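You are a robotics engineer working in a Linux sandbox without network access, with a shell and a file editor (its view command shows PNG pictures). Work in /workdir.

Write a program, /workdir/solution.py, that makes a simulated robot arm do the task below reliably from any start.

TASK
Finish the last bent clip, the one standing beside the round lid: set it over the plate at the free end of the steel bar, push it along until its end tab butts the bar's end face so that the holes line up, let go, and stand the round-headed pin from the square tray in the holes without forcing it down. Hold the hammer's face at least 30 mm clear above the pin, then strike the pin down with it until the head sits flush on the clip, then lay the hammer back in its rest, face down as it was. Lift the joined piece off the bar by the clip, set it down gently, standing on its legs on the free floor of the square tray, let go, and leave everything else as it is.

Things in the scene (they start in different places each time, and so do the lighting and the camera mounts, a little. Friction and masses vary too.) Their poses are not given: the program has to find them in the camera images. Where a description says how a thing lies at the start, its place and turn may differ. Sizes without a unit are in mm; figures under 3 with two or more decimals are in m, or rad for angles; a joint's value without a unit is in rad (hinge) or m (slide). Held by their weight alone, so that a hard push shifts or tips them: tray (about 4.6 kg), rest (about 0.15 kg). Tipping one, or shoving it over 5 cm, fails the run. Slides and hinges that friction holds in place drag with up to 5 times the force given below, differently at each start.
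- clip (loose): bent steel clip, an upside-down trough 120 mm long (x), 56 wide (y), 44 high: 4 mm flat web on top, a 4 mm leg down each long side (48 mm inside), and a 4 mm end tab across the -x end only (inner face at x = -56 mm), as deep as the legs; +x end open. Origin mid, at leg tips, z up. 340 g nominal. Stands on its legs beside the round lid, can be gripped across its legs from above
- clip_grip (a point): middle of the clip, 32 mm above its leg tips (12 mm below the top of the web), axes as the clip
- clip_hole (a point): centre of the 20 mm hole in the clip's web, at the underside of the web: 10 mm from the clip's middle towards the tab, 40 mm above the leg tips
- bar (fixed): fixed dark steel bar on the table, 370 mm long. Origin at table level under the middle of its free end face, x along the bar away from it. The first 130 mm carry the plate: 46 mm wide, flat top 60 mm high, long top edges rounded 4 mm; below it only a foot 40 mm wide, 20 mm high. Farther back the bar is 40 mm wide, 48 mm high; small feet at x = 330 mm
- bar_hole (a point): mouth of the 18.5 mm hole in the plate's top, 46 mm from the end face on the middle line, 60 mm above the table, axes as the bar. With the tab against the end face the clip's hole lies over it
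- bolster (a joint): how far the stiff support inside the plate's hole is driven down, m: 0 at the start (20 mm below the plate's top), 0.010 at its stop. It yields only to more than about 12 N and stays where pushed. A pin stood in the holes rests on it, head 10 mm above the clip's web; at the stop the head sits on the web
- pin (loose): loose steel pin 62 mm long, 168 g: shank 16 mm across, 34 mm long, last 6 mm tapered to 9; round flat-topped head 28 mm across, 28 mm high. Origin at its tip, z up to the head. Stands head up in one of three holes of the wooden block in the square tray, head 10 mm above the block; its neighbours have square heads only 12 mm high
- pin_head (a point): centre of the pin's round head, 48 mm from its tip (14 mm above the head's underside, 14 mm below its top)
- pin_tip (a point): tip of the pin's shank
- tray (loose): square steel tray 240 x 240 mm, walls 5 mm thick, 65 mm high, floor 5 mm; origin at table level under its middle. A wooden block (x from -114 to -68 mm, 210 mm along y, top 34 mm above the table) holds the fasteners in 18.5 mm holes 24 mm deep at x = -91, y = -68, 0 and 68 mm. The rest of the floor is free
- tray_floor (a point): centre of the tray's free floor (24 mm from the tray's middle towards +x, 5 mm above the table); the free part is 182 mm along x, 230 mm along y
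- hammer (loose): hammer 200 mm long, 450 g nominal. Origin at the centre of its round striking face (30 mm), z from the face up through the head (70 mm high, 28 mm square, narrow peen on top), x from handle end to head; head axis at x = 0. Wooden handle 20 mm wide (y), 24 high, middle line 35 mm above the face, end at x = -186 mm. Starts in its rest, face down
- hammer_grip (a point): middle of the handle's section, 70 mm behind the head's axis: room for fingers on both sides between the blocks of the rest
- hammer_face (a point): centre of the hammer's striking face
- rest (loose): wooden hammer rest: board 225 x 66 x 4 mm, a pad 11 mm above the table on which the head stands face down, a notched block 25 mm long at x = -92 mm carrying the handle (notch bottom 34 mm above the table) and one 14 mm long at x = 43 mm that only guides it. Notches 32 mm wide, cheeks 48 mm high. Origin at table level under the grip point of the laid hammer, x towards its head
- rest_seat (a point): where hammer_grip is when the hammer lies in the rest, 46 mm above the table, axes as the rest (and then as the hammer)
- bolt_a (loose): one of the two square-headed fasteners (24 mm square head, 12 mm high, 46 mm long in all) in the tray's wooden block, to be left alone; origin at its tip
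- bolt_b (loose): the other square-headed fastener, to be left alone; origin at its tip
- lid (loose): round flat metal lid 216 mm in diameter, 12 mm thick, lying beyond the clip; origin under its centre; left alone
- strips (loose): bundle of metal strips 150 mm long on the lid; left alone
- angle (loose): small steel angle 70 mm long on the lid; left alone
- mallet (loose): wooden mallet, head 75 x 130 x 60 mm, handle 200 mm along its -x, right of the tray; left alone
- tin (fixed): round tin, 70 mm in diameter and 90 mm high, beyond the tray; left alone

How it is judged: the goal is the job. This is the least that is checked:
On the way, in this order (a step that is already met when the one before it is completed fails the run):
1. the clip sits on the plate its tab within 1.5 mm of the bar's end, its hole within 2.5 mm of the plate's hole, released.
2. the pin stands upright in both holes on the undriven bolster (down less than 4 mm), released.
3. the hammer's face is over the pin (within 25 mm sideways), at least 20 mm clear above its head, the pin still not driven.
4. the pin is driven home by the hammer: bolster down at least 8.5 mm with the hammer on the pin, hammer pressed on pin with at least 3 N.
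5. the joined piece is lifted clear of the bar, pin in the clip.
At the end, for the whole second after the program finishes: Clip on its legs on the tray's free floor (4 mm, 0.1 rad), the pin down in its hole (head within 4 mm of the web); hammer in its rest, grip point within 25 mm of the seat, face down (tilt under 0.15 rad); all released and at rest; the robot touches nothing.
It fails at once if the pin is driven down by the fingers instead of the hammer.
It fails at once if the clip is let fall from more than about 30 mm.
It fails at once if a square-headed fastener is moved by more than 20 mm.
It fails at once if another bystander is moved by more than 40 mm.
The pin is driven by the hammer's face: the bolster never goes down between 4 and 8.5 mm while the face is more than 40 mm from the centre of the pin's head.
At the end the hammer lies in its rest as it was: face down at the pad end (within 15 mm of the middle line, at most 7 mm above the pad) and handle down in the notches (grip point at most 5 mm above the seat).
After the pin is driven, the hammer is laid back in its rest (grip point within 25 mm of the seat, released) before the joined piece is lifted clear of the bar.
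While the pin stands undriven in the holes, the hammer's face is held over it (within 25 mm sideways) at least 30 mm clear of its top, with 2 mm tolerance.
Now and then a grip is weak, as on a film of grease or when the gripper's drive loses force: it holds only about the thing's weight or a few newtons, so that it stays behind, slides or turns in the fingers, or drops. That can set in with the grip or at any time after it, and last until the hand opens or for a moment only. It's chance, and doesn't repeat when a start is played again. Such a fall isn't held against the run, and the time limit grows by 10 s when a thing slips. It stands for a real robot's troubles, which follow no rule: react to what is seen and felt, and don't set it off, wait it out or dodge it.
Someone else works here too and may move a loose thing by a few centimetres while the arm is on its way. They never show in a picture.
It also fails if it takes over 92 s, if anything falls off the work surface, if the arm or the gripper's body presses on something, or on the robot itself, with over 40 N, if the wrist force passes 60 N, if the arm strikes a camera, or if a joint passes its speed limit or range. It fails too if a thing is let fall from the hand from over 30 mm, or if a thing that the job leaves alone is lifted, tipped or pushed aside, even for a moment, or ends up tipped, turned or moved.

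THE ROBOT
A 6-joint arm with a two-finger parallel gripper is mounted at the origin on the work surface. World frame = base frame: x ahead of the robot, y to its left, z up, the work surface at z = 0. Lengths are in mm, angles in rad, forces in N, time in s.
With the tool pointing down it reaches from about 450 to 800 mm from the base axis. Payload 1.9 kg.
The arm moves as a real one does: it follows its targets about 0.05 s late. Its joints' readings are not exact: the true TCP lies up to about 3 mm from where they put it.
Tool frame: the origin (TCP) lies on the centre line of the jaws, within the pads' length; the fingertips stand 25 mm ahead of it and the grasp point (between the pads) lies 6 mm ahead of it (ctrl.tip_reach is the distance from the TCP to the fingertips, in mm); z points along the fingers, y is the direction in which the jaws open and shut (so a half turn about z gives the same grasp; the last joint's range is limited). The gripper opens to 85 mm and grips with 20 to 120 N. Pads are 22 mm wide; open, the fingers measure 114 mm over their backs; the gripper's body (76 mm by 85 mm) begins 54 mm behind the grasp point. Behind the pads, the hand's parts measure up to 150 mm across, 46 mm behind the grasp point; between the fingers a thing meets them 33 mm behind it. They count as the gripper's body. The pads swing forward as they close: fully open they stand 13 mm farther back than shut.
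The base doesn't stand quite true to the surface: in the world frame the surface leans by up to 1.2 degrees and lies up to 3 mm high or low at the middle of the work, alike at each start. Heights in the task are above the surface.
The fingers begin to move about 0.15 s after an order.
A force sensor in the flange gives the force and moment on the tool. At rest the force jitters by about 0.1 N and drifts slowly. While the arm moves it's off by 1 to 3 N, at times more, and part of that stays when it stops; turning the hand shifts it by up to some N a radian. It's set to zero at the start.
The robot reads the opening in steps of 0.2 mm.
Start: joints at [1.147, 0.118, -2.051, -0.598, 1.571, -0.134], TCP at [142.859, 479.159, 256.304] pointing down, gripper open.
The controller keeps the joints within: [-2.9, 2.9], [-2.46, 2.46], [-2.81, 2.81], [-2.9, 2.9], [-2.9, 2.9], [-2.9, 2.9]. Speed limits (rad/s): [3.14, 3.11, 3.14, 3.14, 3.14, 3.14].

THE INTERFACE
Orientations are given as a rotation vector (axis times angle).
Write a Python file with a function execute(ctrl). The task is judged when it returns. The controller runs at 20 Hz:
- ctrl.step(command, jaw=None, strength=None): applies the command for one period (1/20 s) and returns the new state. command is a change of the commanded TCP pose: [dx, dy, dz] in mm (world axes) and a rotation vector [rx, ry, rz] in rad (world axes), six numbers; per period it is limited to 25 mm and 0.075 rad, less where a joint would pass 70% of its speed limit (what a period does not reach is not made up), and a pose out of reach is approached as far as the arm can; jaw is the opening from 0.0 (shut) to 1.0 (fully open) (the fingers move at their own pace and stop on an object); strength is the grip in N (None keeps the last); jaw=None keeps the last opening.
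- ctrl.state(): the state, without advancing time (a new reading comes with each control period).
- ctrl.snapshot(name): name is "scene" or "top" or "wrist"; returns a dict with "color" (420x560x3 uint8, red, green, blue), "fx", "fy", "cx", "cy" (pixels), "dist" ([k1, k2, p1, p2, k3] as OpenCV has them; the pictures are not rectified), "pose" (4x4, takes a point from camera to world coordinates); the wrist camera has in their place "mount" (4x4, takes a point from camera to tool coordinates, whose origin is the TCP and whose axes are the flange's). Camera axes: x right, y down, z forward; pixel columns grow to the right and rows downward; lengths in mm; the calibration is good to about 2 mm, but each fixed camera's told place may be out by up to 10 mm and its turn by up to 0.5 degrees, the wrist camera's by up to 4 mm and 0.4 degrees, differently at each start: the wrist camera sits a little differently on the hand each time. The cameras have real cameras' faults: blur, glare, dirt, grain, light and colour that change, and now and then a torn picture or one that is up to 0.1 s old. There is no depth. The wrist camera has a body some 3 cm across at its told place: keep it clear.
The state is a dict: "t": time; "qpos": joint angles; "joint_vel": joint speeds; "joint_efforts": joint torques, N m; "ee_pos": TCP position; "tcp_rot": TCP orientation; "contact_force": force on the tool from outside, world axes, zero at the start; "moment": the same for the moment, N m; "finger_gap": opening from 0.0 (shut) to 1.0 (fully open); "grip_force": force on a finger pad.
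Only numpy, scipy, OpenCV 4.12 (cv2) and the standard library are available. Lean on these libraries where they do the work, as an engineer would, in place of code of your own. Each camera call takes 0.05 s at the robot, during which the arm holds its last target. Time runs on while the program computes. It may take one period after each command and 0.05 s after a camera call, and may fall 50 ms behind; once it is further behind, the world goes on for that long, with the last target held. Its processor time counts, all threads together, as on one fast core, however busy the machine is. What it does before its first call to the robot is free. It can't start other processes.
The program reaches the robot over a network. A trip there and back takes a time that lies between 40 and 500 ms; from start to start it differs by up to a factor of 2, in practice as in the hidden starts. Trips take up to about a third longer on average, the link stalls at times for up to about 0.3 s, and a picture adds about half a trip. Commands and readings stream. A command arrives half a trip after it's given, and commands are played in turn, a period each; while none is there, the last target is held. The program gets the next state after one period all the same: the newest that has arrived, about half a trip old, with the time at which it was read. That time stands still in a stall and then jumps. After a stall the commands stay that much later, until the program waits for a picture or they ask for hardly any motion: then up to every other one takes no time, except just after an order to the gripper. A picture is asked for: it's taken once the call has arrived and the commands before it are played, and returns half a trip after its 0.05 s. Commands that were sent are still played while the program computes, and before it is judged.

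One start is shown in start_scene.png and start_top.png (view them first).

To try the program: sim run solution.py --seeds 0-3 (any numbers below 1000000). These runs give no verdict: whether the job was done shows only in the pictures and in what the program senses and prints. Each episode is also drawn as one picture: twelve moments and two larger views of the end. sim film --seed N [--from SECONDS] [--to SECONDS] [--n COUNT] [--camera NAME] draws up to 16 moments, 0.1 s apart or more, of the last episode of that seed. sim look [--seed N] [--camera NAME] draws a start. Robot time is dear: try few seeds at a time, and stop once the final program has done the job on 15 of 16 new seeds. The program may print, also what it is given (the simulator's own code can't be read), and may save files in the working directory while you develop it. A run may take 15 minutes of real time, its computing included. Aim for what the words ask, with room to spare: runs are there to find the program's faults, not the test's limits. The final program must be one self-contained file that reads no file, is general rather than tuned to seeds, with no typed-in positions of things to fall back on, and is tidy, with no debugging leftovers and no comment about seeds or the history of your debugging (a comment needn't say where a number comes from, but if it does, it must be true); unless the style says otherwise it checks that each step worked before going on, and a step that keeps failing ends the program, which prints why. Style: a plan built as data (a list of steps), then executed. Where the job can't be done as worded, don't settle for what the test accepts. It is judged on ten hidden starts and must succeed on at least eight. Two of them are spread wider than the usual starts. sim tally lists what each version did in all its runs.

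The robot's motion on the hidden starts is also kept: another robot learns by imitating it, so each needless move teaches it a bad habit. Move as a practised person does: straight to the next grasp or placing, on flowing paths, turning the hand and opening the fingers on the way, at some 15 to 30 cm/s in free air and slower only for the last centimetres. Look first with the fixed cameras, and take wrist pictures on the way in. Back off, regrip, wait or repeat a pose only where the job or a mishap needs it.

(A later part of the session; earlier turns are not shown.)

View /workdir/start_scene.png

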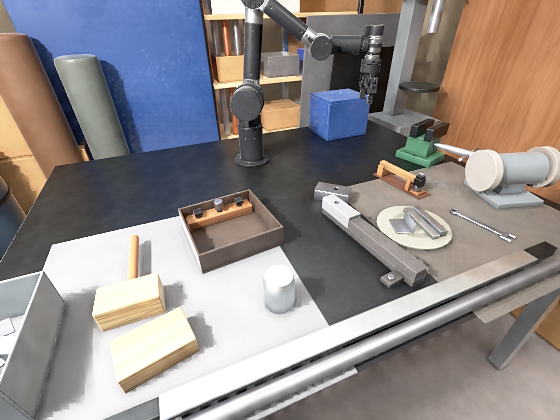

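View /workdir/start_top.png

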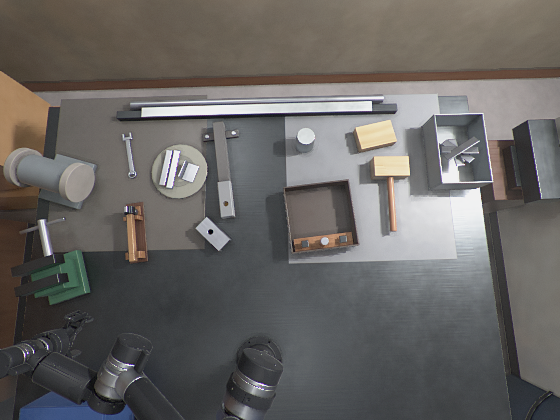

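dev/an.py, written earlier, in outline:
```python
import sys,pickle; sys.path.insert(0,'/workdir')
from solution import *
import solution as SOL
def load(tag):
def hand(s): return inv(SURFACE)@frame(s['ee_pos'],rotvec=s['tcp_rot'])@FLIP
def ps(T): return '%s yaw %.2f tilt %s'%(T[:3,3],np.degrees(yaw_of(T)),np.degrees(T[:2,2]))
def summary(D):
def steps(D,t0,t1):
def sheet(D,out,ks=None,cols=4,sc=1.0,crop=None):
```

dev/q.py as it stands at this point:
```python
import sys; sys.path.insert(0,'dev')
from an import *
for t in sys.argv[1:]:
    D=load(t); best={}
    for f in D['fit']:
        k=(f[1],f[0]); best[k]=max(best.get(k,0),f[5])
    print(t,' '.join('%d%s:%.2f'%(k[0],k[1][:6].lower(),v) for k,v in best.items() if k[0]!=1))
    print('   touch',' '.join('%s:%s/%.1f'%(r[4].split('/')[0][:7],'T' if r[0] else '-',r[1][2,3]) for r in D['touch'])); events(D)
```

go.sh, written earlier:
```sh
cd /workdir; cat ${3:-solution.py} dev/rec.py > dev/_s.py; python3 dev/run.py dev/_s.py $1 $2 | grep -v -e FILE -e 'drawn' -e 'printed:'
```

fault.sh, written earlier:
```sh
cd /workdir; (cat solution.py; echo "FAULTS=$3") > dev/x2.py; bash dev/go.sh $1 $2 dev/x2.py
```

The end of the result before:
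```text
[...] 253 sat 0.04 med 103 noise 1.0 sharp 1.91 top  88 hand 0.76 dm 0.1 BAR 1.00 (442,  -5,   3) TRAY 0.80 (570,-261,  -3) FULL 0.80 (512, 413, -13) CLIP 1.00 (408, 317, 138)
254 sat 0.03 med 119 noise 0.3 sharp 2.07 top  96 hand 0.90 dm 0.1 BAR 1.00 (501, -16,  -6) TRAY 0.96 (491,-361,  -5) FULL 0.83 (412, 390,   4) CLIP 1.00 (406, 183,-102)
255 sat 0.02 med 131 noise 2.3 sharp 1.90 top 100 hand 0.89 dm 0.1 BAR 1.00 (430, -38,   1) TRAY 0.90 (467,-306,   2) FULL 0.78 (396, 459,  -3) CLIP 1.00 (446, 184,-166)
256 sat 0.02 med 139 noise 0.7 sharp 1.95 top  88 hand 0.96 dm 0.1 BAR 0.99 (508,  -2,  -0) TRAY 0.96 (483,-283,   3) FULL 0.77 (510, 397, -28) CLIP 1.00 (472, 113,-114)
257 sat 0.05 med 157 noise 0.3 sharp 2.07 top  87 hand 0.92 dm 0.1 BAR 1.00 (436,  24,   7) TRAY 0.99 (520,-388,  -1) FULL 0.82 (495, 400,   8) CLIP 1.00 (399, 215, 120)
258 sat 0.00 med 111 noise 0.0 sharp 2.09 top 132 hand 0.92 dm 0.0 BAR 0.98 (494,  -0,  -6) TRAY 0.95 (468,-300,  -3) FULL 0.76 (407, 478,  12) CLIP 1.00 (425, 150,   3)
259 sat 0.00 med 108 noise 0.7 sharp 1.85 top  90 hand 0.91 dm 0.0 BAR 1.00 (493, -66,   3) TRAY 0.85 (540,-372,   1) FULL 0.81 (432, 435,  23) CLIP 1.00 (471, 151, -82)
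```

```bash
cd /workdir && cat > dev/t15.py <<'EOF'
import sys,glob; sys.path.insert(0,'dev')
from an import *
from scipy.optimize import least_squares
X=[]
for t in sorted(glob.glob('data/[bcdefg]_*.pkl')):
    D=load(t[5:-4]); X+=[np.r_[s[3]['qpos'],s[3]['ee_pos']] for s in D['step'][::7] if tilt_of(hand(s[3]))<.01]
X=np.array(X); r=np.hypot(X[:,6],X[:,7]); rho=np.sqrt(r**2-67**2)
for i in np.argsort(r)[:300:40]: print(r[i].round(),X[i])
def fk(p,q2,q3): return p[0]*np.sin(-q2)+p[1]*np.sin(-q2+p[5]*q3)+p[2], p[0]*np.cos(q2)+p[1]*np.cos(-q2+p[5]*q3)+p[3]
best=None
for s2 in(1,-1):
  for s3 in (1,-1):
    f=lambda p:np.r_[p[0]*np.sin(s2*X[:,1])+p[1]*np.sin(s2*X[:,1]+s3*X[:,2])+p[2]-rho,p[0]*np.cos(X[:,1])+p[1]*np.cos(s2*X[:,1]+s3*X[:,2])+p[3]-X[:,8]]
    o=least_squares(f,[400,400,100,0]); print(s2,s3,o.x,np.sqrt(np.mean(o.fun**2)).round(2))
    if best is None or o.cost<best[0].cost: best=(o,s2,s3)
o,s2,s3=best; a,b,c,d=o.x
for z in (30,65,133):
  for R in (420,400,380,360,340):
    x,y=np.sqrt(R*R-67**2)-c,z-d; print(z,R,'q3',np.arccos((x*x+y*y-a*a-b*b)/2/a/b).round(2),end=' | ')
  print()
for i in range(200,260):
    D=load('s_%d'%i); F={f[0]:f[4] for f in D['fit']}
    v=View(D['snap'][1][1],[f for f in D['fit'] if f[0]=='TRAY'][0][2]); j=Job.__new__(Job); j.tray=F['TRAY']; P=j.brightest_slot(v)
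    rr=[norm(T[:2,3]) for T in (P,F['CLIP'],F['FULL_REST'],F['BAR'])]
    if min(rr)<435: print(i,np.round(rr))
EOF
python3 dev/t15.py
```

```text
417.0 [  0.44   0.74  -2.55  -1.72   1.57  -1.16 344.49 235.5   42.23]
433.0 [  0.73   0.14  -2.41  -0.98   1.57   0.93 275.29 334.34 181.04]
445.0 [  0.87   0.08  -2.32  -0.84   1.57   0.6  234.66 378.52 208.64]
449.0 [  0.26   0.29  -2.39  -1.12   1.57   1.13 411.84 180.03 146.61]
455.0 [  0.14   0.36  -2.4   -1.2    1.57   0.83 436.52 128.32 132.07]
460.0 [  0.17   0.23  -2.33  -1.     1.57   0.77 438.09 141.04 172.29]
466.0 [  0.19   0.47  -2.37  -1.27   1.57   2.82 440.97 151.14 108.03]
468.0 [  0.43   0.41  -2.35  -1.19   1.57   0.5  392.79 255.01 123.19]
1 1 [ 331.97   27.27  390.01 -163.61] 38.51
1 -1 [357.2  290.36 214.73  66.27] 0.91
-1 1 [-125.98 -104.43  422.62  128.83] 53.73
-1 -1 [-204.6  -125.78  547.34  288.9 ] 46.03
30 420 q3 2.54 | 30 400 q3 2.61 | 30 380 q3 2.67 | 30 360 q3 2.74 | 30 340 q3 2.82 | 
65 420 q3 2.55 | 65 400 q3 2.62 | 65 380 q3 2.69 | 65 360 q3 2.76 | 65 340 q3 2.84 | 
133 420 q3 2.51 | 133 400 q3 2.58 | 133 380 q3 2.64 | 133 360 q3 2.71 | 133 340 q3 2.77 | 
220 [550. 459. 563. 431.]
232 [425. 567. 633. 496.]
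233 [420. 430. 554. 483.]
243 [425. 551. 488. 506.]
249 [518. 473. 610. 427.]
255 [487. 482. 606. 431.]
```

```bash
cd /workdir && bash dev/fault.sh 120 h "[('strike/move',1.3,0.2,19.76),('set_down_piece/move',1.2,0.15,55.72)]"; bash dev/go.sh 214,224,209,211 h; python3 dev/q.py h_120 h_214 h_224 h_209 h_211
```

```text
seed 120: ran (57.03 s, 0.43 s of it while the program computed)
  peaks (forces smoothed over 0.04 s; joint_speed as a share of its limit): {'wrist_N': 19.38, 'joint_speed': 0.72}
    FAULT ('strike/move', 1.3, 0.2, 19.76) at 26.2
    blow 21.1 -0.73 0.235
    FAULT ('set_down_piece/move', 1.2, 0.15, 55.72) at 45.0
    45.5 s, set the piece down in the tray: it slipped out of the fingers
    Done after 55.7 s.
1 run

seed 214: ran (44.78 s, 0.81 s of it while the program computed)
  peaks (forces smoothed over 0.04 s; joint_speed as a share of its limit): {'wrist_N': 26.18, 'joint_speed': 0.5}; upsets: ['clip was moved 24 mm at 1.7 s']
    blow 30.9 -3.67 0.066
    Done after 43.5 s.
seed 224: ran (52.87 s, 0.9 s of it while the program computed)
  peaks (forces smoothed over 0.04 s; joint_speed as a share of its limit): {'wrist_N': 26.26, 'joint_speed': 0.53}
    6.1 s, fit the clip on the bar: it slipped out of the fingers
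    blow 31.2 -1.63 0.019
    36.9 s, lay the hammer in its rest: the hammer does not go into its rest
    Done after 51.5 s.
seed 209: ran (49.24 s, 0.89 s of it while the program computed)
  peaks (forces smoothed over 0.04 s; joint_speed as a share of its limit): {'wrist_N': 34.63, 'joint_speed': 0.49}
    blow 39.7 -0.71 0.003
    Done after 47.9 s.
seed 211: ran (49.4 s, 0.61 s of it while the program computed)
  peaks (forces smoothed over 0.04 s; joint_speed as a share of its limit): {'wrist_N': 22.36, 'joint_speed': 0.59}; upsets: ['clip was moved 22 mm at 2.0 s']
    blow 27.3 -1.96 0.023
    Done after 48.1 s.
4 run

h_120 0hand:0.95 2clip:0.99 3clip:0.88 3plate:0.94 4clip:0.94 5tray_n:0.68 5pin_to:0.97 5bolt_t:0.50 6held_p:0.85 7pin:0.37 8rest:0.88 8hammer:0.77 9hammer:0.90 10hammer:0.88 11hammer:0.91 11rest:0.89 12rest:0.96 12hammer:0.94 13piece:0.95 14piece:1.00 15piece:1.00 16piece:1.00 16pin:0.20 17piece:1.00 17pin:0.28 18piece:1.00 18pin:0.26 19piece:1.00 19pin:0.30 20piece:1.00 20pin:0.38
   touch pick_cl:-/30.6 fit_cli:T/51.5 fit_cli:T/51.8 pick_pi:-/65.3 stand_p:T/95.8 pick_ha:-/49.1 lay_ham:T/50.7 pick_pi:-/67.4
  DIP t=26.4 strike/move/advance/tick 117/18.3 117/18.3 11/19.7 8/19.7 8/19.7 8/19.7 118/18.3 118/18.3 118/18.3 118/18.3 118/18.3 118/18.3
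  DIP t=45.2 set_down_piece/move/advance/tick 44/54.8 44/54.8 2/55.7 1/55.7 0/55.7 0/49.9 0/44.4 0/44.0 0/44.0 0/44.0 0/44.0 0/44.0
  dF pick_clip:5 fit_clip:20 pick_pin:5 stand_pin:11 pick_hammer:4 strike:23 lay_hammer:11 pick_piece:18 set_down_piece:24
h_214 0hand:0.97 2clip:0.99 3clip:0.96 3plate:0.95 4clip:0.98 5tray_n:0.97 5pin_to:0.97 5bolt_t:0.53 6held_p:0.81 7pin:0.83 8rest:0.87 8hammer:0.76 9hammer:0.79 10hammer:0.80 11hammer:0.69 11rest:0.82 12rest:0.89 12hammer:0.90 13piece:1.00 14piece:0.94 14tray_n:0.95 15piece:1.00 15pin:0.73
   touch pick_cl:-/30.0 fit_cli:T/49.9 fit_cli:T/50.4 pick_pi:-/65.8 stand_p:T/96.1 pick_ha:-/49.1 lay_ham:T/55.7 pick_pi:-/62.1 set_dow:T/47.1
  dF pick_clip:6 fit_clip:16 pick_pin:3 stand_pin:9 pick_hammer:3 strike:33 lay_hammer:21 pick_piece:22 set_down_piece:27
h_224 0hand:0.87 2clip:0.94 3clip:0.96 4clip:0.93 4plate:1.00 5clip:0.97 6tray_n:0.87 6pin_to:0.97 6bolt_t:0.61 7held_p:0.82 8pin:0.85 9rest:0.82 9hammer:0.88 10hammer:0.87 11hammer:0.81 12hammer:0.75 12rest:0.82 13hammer:0.75 13rest:0.85 14rest:0.87 14hammer:0.86 15piece:1.00 16piece:0.85 16tray_n:0.83 17piece:1.00 17pin:0.85
   touch pick_cl:-/30.7 pick_cl:-/30.8 fit_cli:T/51.9 fit_cli:T/52.2 pick_pi:-/65.1 stand_p:T/95.4 pick_ha:-/48.6 lay_ham:T/64.6 lay_ham:T/56.8 pick_pi:-/62.5 set_dow:T/47.1
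  DIP t=5.7 fit_clip/move/advance/tick 42/55.3 32/55.3 29/55.3 26/55.3 22/55.3 18/55.3 21/55.1 27/54.3 0/46.0 0/44.2 0/44.0 0/44.0
  dF pick_clip:7 fit_clip:22 pick_pin:5 stand_pin:7 pick_hammer:5 strike:33 lay_hammer:15 pick_piece:5 set_down_piece:13
h_209 0hand:0.91 2clip:0.96 3clip:0.91 3plate:0.77 4clip:0.97 5tray_n:0.96 5pin_to:1.00 5bolt_t:0.39 6held_p:0.88 7pin:0.80 8rest:0.95 8hammer:0.75 9hammer:0.88 10hammer:0.80 11hammer:0.72 11rest:0.90 12rest:0.94 12hammer:0.86 13piece:0.98 14piece:1.00 14tray_n:0.93 15piece:1.00 15pin:0.65
   touch pick_cl:-/30.5 fit_cli:T/51.1 fit_cli:T/51.4 pick_pi:-/65.1 stand_p:T/95.7 pick_ha:-/48.7 lay_ham:T/49.0 pick_pi:-/63.0 set_dow:T/47.9
  dF pick_clip:11 fit_clip:25 pick_pin:4 stand_pin:7 pick_hammer:8 strike:42 lay_hammer:22 pick_piece:17 set_down_piece:22
h_211 0hand:0.93 2clip:0.96 3clip:0.91 3plate:1.00 4clip:0.98 5tray_n:0.92 5pin_to:1.00 5bolt_t:0.60 6held_p:0.82 7pin:0.80 8rest:0.85 8hammer:0.77 9hammer:0.81 10hammer:0.80 11hammer:0.85 11rest:0.80 12rest:0.93 12hammer:0.94 13piece:1.00 14piece:0.98 14tray_n:0.93 15piece:1.00 15pin:0.80
   touch pick_cl:-/30.7 fit_cli:T/51.2 fit_cli:T/51.8 pick_pi:-/65.1 stand_p:T/95.4 pick_ha:-/48.9 lay_ham:T/51.2 pick_pi:-/62.6 set_dow:T/47.3
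  dF pick_clip:5 fit_clip:19 pick_pin:3 stand_pin:8 pick_hammer:4 strike:29 lay_hammer:14 pick_piece:11 set_down_piece:16
```

```bash
cd /workdir && cat > dev/b.py <<'EOF'
import sys; sys.path.insert(0,'dev')
from an import *
def bestonly(D):
    best={}
    for f in D['fit']:
        k=(f[1],f[0])
        if k not in best or f[5]>best[k][5]: best[k]=f
    D['fit']=list(best.values()); ids={id(f[4]) for f in D['fit']}; D['all']=[r for r in D['all'] if r[0]!='fit' or id(r[5]) in ids]; return D
if __name__=='__main__':
    D=bestonly(load(sys.argv[1])); summary(D)
    if len(sys.argv)>2: sheet(D,'m.png',ks=eval(sys.argv[2]),cols=3,sc=1.5,crop=(70,510,20,380))
EOF
python3 dev/b.py h_214 | grep -e ammer -e strike | cut -c1-200; python3 dev/b.py h_120 | tail -16 | cut -c1-200; python3 dev/b.py h_224 "[11,12,13]" | grep -e ammer -e strike | cut -c1-200;  python3 dev/an.py h_224 35.5 37.1 | cut -c1-130; cp m.png m1.png;  python3 dev/b.py h_120 "[7,13,16]" >/dev/null; python3 -c "
import cv2,numpy as np; cv2.imwrite('m.png',np.vstack([cv2.imread('m1.png'),cv2.imread('m.png')]))"
```

View /workdir/m.png

```text
 23.2 #8 ammer/see_hammer_in_rest/see HAMMER    q0.76 [548.3  390.67  10.88] yaw 17.27 tilt [ 0.04 -0.01]  d[-0.16 -0.32  0.06]  inhand 
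 23.2 #8 ammer/see_hammer_in_rest/see REST      q0.87 [481.24 371.13  -0.2 ] yaw 16.52 tilt [ 0.06 -0.03]  d[ 0.    0.01 -0.05]  inhand 
 24.6   touch False pick_hammer/take [498.68 375.3   49.13] [498.67 375.23  48.91]
 27.6 #9 strike/see                   HAMMER    q0.79 [504.4   44.02 144.18] yaw -45.72 tilt [ 2.09 -2.16]  d[-3.51  0.32 -2.82]  inhand [ 48.07   0.32 -41.48] yaw 0.15 tilt [3.17 0.07]
 29.3 #10 strike/see                   HAMMER    q0.80 [504.46  39.68 115.26] yaw -46.17 tilt [ 0.68 -0.41]  d[-0.55  0.01 -0.49]  inhand [ 47.5    0.33 -41.94] yaw 0.18 tilt [3.75 0.14]
 31.2 #11 lay_hammer/see_held_and/see  HAMMER    q0.69 [561.09 349.05  82.73] yaw 16.68 tilt [0.24 0.07]  d[-0.37  0.04 -0.37]  inhand [ 47.1    0.37 -42.29] yaw 0.26 tilt [4.18 0.15]
 31.2 #11 lay_hammer/see_held_and/see  REST      q0.82 [479.73 370.61  -0.16] yaw 16.37 tilt [ 0.01 -0.  ]  d[ 1.08 -2.5  -0.16]  inhand 
 32.8   touch True lay_hammer/lower [499.47 377.14  55.69] [498.94 375.99  56.29]
 34.4 #12 ammer/see_hammer_in_rest/see HAMMER    q0.90 [551.77 390.83  10.96] yaw 16.19 tilt [ 0.01 -0.01]  d[ 1.75 -1.29 -0.05]  inhand 
 34.4 #12 ammer/see_hammer_in_rest/see REST      q0.89 [482.57 371.78   0.01] yaw 16.42 tilt [ 0.02 -0.04]  d[-0.02  0.01  0.  ]  inhand 
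 39.0 #12 ammer/see_hammer_in_rest/see HAMMER    q0.94 [435.53 422.91  11.18] yaw 14.19 tilt [0.01 0.02]  d[-0.22  0.79  0.03]  inhand 
 39.0 #12 ammer/see_hammer_in_rest/see REST      q0.96 [367.65 405.99   0.24] yaw 13.36 tilt [0.02 0.03]  d[-0.16 -0.01  0.08]  inhand 
 42.1 #13 pick_piece/find_clip/see     PIECE     q0.95 [488.8   29.69  19.92] yaw 2.95 tilt [-0.42 -0.08]  d[ 0.09 -0.26  0.2 ]  inhand 
 43.3   touch False pick_piece/take [483.37  29.14  67.43] [482.5   29.32  61.87]
 47.4 #14 pick_piece/find_clip/see     PIECE     q1.00 [ 548.8  -104.5     3.99] yaw 3.53 tilt [ 0.42 -1.15]  d[ 1.6  -0.73  3.99]  inhand 
 49.2 #15 pick_piece/find_clip/see     PIECE     q1.00 [ 550.28 -105.06    6.42] yaw 3.38 tilt [-1.19 -0.68]  d[ 1.42 -0.6   2.45]  inhand 
 50.4 #16 set_down_piece/see           PIECE     q1.00 [ 550.31 -105.07    6.5 ] yaw 3.36 tilt [-1.24 -0.66]  d[ 0.03 -0.01  0.07]  inhand 
 50.4 #16 set_down_piece/see           PIN       q0.20 [ 538.46 -108.5    16.5 ] yaw 3.36 tilt [-1.24 -0.66]  d[-1.8  -2.63  0.29]  inhand 
 51.5 #17 set_down_piece/see           PIECE     q1.00 [ 550.32 -105.08    6.55] yaw 3.36 tilt [-1.23 -0.68]  d[ 0.04 -0.02  0.12]  inhand 
 51.5 #17 set_down_piece/see           PIN       q0.28 [ 537.12 -106.14   17.36] yaw 3.36 tilt [-1.23 -0.68]  d[-3.   -0.17  1.11]  inhand 
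 52.7 #18 set_down_piece/see           PIECE     q1.00 [ 550.31 -105.05    6.52] yaw 3.38 tilt [-1.24 -0.71]  d[0.04 0.01 0.1 ]  inhand 
 52.7 #18 set_down_piece/see           PIN       q0.26 [ 537.62 -107.49   16.97] yaw 3.38 tilt [-1.24 -0.71]  d[-2.58 -1.57  0.75]  inhand 
 54.6 #19 set_down_piece/see           PIECE     q1.00 [ 550.03 -104.93    6.12] yaw 3.41 tilt [-1.38 -0.64]  d[-0.24  0.14 -0.3 ]  inhand 
 54.6 #19 set_down_piece/see           PIN       q0.30 [ 538.06 -102.83   16.32] yaw 3.41 tilt [-1.38 -0.64]  d[-1.57  2.91  0.47]  inhand 
 55.7 #20 set_down_piece/see           PIECE     q1.00 [ 550.11 -104.96    6.27] yaw 3.40 tilt [-1.35 -0.63]  d[-0.16  0.1  -0.15]  inhand 
 55.7 #20 set_down_piece/see           PIN       q0.38 [ 536.46 -105.83   16.93] yaw 3.40 tilt [-1.35 -0.63]  d[-3.42  0.04  0.99]  inhand 
 27.9 #9 ammer/see_hammer_in_rest/see HAMMER    q0.88 [586.28 399.77  10.5 ] yaw 13.60 tilt [ 0.01 -0.  ]  d[ 0.26 -0.34 -0.03]  inhand 
 27.9 #9 ammer/see_hammer_in_rest/see REST      q0.82 [517.9  383.93  -0.69] yaw 13.35 tilt [ 0.04 -0.01]  d[ 0.08  0.06 -0.25]  inhand 
 29.2   touch False pick_hammer/take [535.4  387.59  48.59] [535.57 387.5   48.51]
 32.2 #10 strike/see                   HAMMER    q0.87 [538.34  50.56 145.76] yaw -44.80 tilt [ 0.65 -0.73]  d[-0.76 -0.24 -1.05]  inhand [ 50.93  -0.24 -39.74] yaw -0.08 tilt [ 1.16 -0.02]
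 33.8 #11 strike/see                   HAMMER    q0.81 [537.72  50.3  117.08] yaw -44.86 tilt [-0.06  0.  ]  d[ 0.1  -0.16  0.08]  inhand [ 51.03  -0.4  -39.66] yaw -0.15 tilt [ 1.06 -0.06]
 35.6 #12 lay_hammer/see_held_and/see  HAMMER    q0.75 [584.04 355.26  69.89] yaw 13.66 tilt [15.14  3.74]  d[-12.78   0.57 -12.59]  inhand [ 38.02   0.21 -52.01] yaw 0.08 tilt [16.79  0.02]
 35.6 #12 lay_hammer/see_held_and/see  REST      q0.82 [517.59 383.66  -0.01] yaw 13.37 tilt [ 0.01 -0.  ]  d[-0.03  4.82 -0.01]  inhand 
 36.9   touch True lay_hammer/lower [536.91 387.5   64.62] [535.54 387.77  67.  ]
 38.6 #13 lay_hammer/see_held_and/see  HAMMER    q0.75 [597.16 354.58  82.18] yaw 13.09 tilt [-1.52 -0.35]  d[ 0.66 -0.5   1.38]  inhand [ 39.06  -0.29 -50.88] yaw -0.09 tilt [15.25 -0.02]
 38.6 #13 lay_hammer/see_held_and/see  REST      q0.85 [518.52 383.09   0.  ] yaw 13.53 tilt [ 0.01 -0.01]  d[-1.73 -0.77  0.  ]  inhand 
 40.0   touch True lay_hammer/lower [536.89 388.77  56.84] [536.76 387.7   57.74]
 41.5 #14 ammer/see_hammer_in_rest/see HAMMER    q0.86 [589.32 401.3   10.72] yaw 14.06 tilt [0.02 0.01]  d[-0.53  0.83 -0.13]  inhand 
 41.5 #14 ammer/see_hammer_in_rest/see REST      q0.87 [519.53 384.38  -0.21] yaw 12.99 tilt [0.05 0.02]  d[ 0.17 -0.   -0.1 ]  inhand 
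35.84 [545.4  344.42 123.21] [-0.24  0.99  1.21] F [ 1.87  1.58 -4.24] M [-0.04  0.21 -0.06] gap 18.1 gf 122 lower/touch/advance/t
35.90 [545.2  345.26 122.84] [-0.06  0.15  1.4 ] F [ 1.67  1.6  -4.21] M [-0.03  0.2  -0.05] gap 18.1 gf 122 lower/touch/advance/t
35.95 [544.79 346.93 122.09] [ 0.33 -1.51  1.83] F [ 1.2   1.27 -4.75] M [-0.06  0.28 -0.05] gap 18.1 gf 122 lower/touch/advance/t
36.00 [544.12 349.72 120.85] [ 1.75 -3.93  3.28] F [ 1.03  1.14 -5.5 ] M [-0.06  0.22 -0.04] gap 18.1 gf 122 lower/touch/advance/t
36.05 [543.18 353.62 119.11] [ 3.56 -6.72  5.18] F [ 2.46  0.63 -3.94] M [-0.11  0.16 -0.06] gap 18.1 gf 122 lower/touch/advance/t
36.11 [541.97 358.64 116.87] [ 4.95 -9.09  6.66] F [ 2.43  0.89 -4.21] M [-0.16  0.19 -0.07] gap 18.1 gf 122 lower/touch/advance/t
36.15 [540.6  364.34 114.24] [  5.9  -11.86   8.11] F [ 2.16  0.67 -4.38] M [-0.17  0.22 -0.08] gap 18.1 gf 122 lower/touch/advanc
36.20 [539.2  370.17 111.29] [  6.2  -12.89   8.95] F [ 1.32  0.45 -4.42] M [-0.14  0.28 -0.05] gap 18.1 gf 122 lower/touch/advanc
36.26 [537.9  375.58 108.11] [  5.62 -11.66   8.75] F [ 2.33  2.31 -4.28] M [-0.09  0.36 -0.07] gap 18.1 gf 122 lower/touch/advanc
36.31 [536.84 380.   104.78] [  4.73 -10.23   8.37] F [ 1.82  1.55 -4.96] M [-0.09  0.44 -0.05] gap 18.1 gf 122 lower/touch/advanc
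36.35 [536.05 383.31 101.28] [ 3.9  -9.    8.34] F [ 2.07  2.49 -4.91] M [-0.05  0.51 -0.04] gap 18.1 gf 122 lower/touch/advance/t
36.41 [535.54 385.51  97.62] [ 2.45 -5.92  6.7 ] F [ 0.74  2.59 -5.24] M [-0.05  0.59 -0.03] gap 18.1 gf 122 lower/touch/advance/t
36.45 [535.26 386.74  93.8 ] [ 1.73 -4.33  6.77] F [ 1.44  2.35 -6.13] M [-0.04  0.61 -0.03] gap 18.1 gf 122 lower/touch/advance/t
36.50 [535.15 387.29  89.88] [ 1.07 -2.65  6.47] F [ 1.22  2.23 -5.57] M [-0.06  0.64 -0.02] gap 18.1 gf 122 lower/touch/advance/t
36.56 [535.14 387.44  85.9 ] [ 0.54 -1.6   6.06] F [ 1.54  2.08 -4.31] M [-0.08  0.57 -0.02] gap 18.1 gf 122 lower/touch/advance/t
36.61 [535.16 387.45  81.9 ] [ 0.2  -1.42  6.2 ] F [ 1.68  1.22 -4.49] M [-0.1   0.59 -0.03] gap 18.1 gf 122 lower/touch/advance/t
36.66 [535.18 387.47  77.9 ] [-0.19 -1.73  6.05] F [ 1.5   0.7  -5.13] M [-0.15  0.64 -0.03] gap 18.1 gf 122 lower/touch/advance/t
36.70 [535.2  387.48  73.95] [-0.29 -1.91  6.78] F [ 1.03  1.73 -5.51] M [-0.16  0.61 -0.06] gap 18.1 gf 122 lower/touch/advance/t
36.76 [535.22 387.5   70.19] [-0.01 -1.68  6.62] F [ 1.95  0.52 -0.18] M [-0.34  1.   -0.04] gap 18.1 gf 123 lower/touch/advance/t
36.80 [535.24 387.51  66.79] [ 0.51 -1.18  7.92] F [1.97 0.24 5.8 ] M [-0.53  1.36  0.  ] gap 18.1 gf 124 lower/touch/advance/tick
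36.86 [535.25 387.52  63.9 ] [ 1.12 -0.56  7.67] F [3.77 1.68 6.66] M [-0.43  1.13  0.06] gap 18.1 gf 125 lower/touch/advance/tick
36.90 [535.21 387.49  71.47] [ 1.36 -0.26 -2.37] F [2.72 2.08 5.23] M [-0.28  1.09  0.02] gap 18.1 gf 125 _hammer/lower/touch/tick
36.96 [535.21 387.49  71.64] [ 1.1  -0.21 -5.64] F [0.99 1.83 1.7 ] M [-0.4   1.74 -0.1 ] gap 18.1 gf 125 hammer/move/advance/tick
37.00 [535.21 387.49  72.14] [ 1.03 -0.11 -4.52] F [ 0.7   1.04 -1.13] M [-0.34  1.25 -0.05] gap 18.1 gf 124 hammer/move/advance/t
37.06 [535.2  387.49  73.14] [ 1.39  0.36 -1.62] F [ 2.09  1.53 -4.45] M [-0.13  0.53 -0.04] gap 18.1 gf 123 hammer/move/advance/t
37.10 [535.2  387.48  74.8 ] [ 1.6   0.6  -1.65] F [ 1.47  1.65 -4.8 ] M [-0.12  0.53 -0.05] gap 18.1 gf 123 hammer/move/advance/t
```

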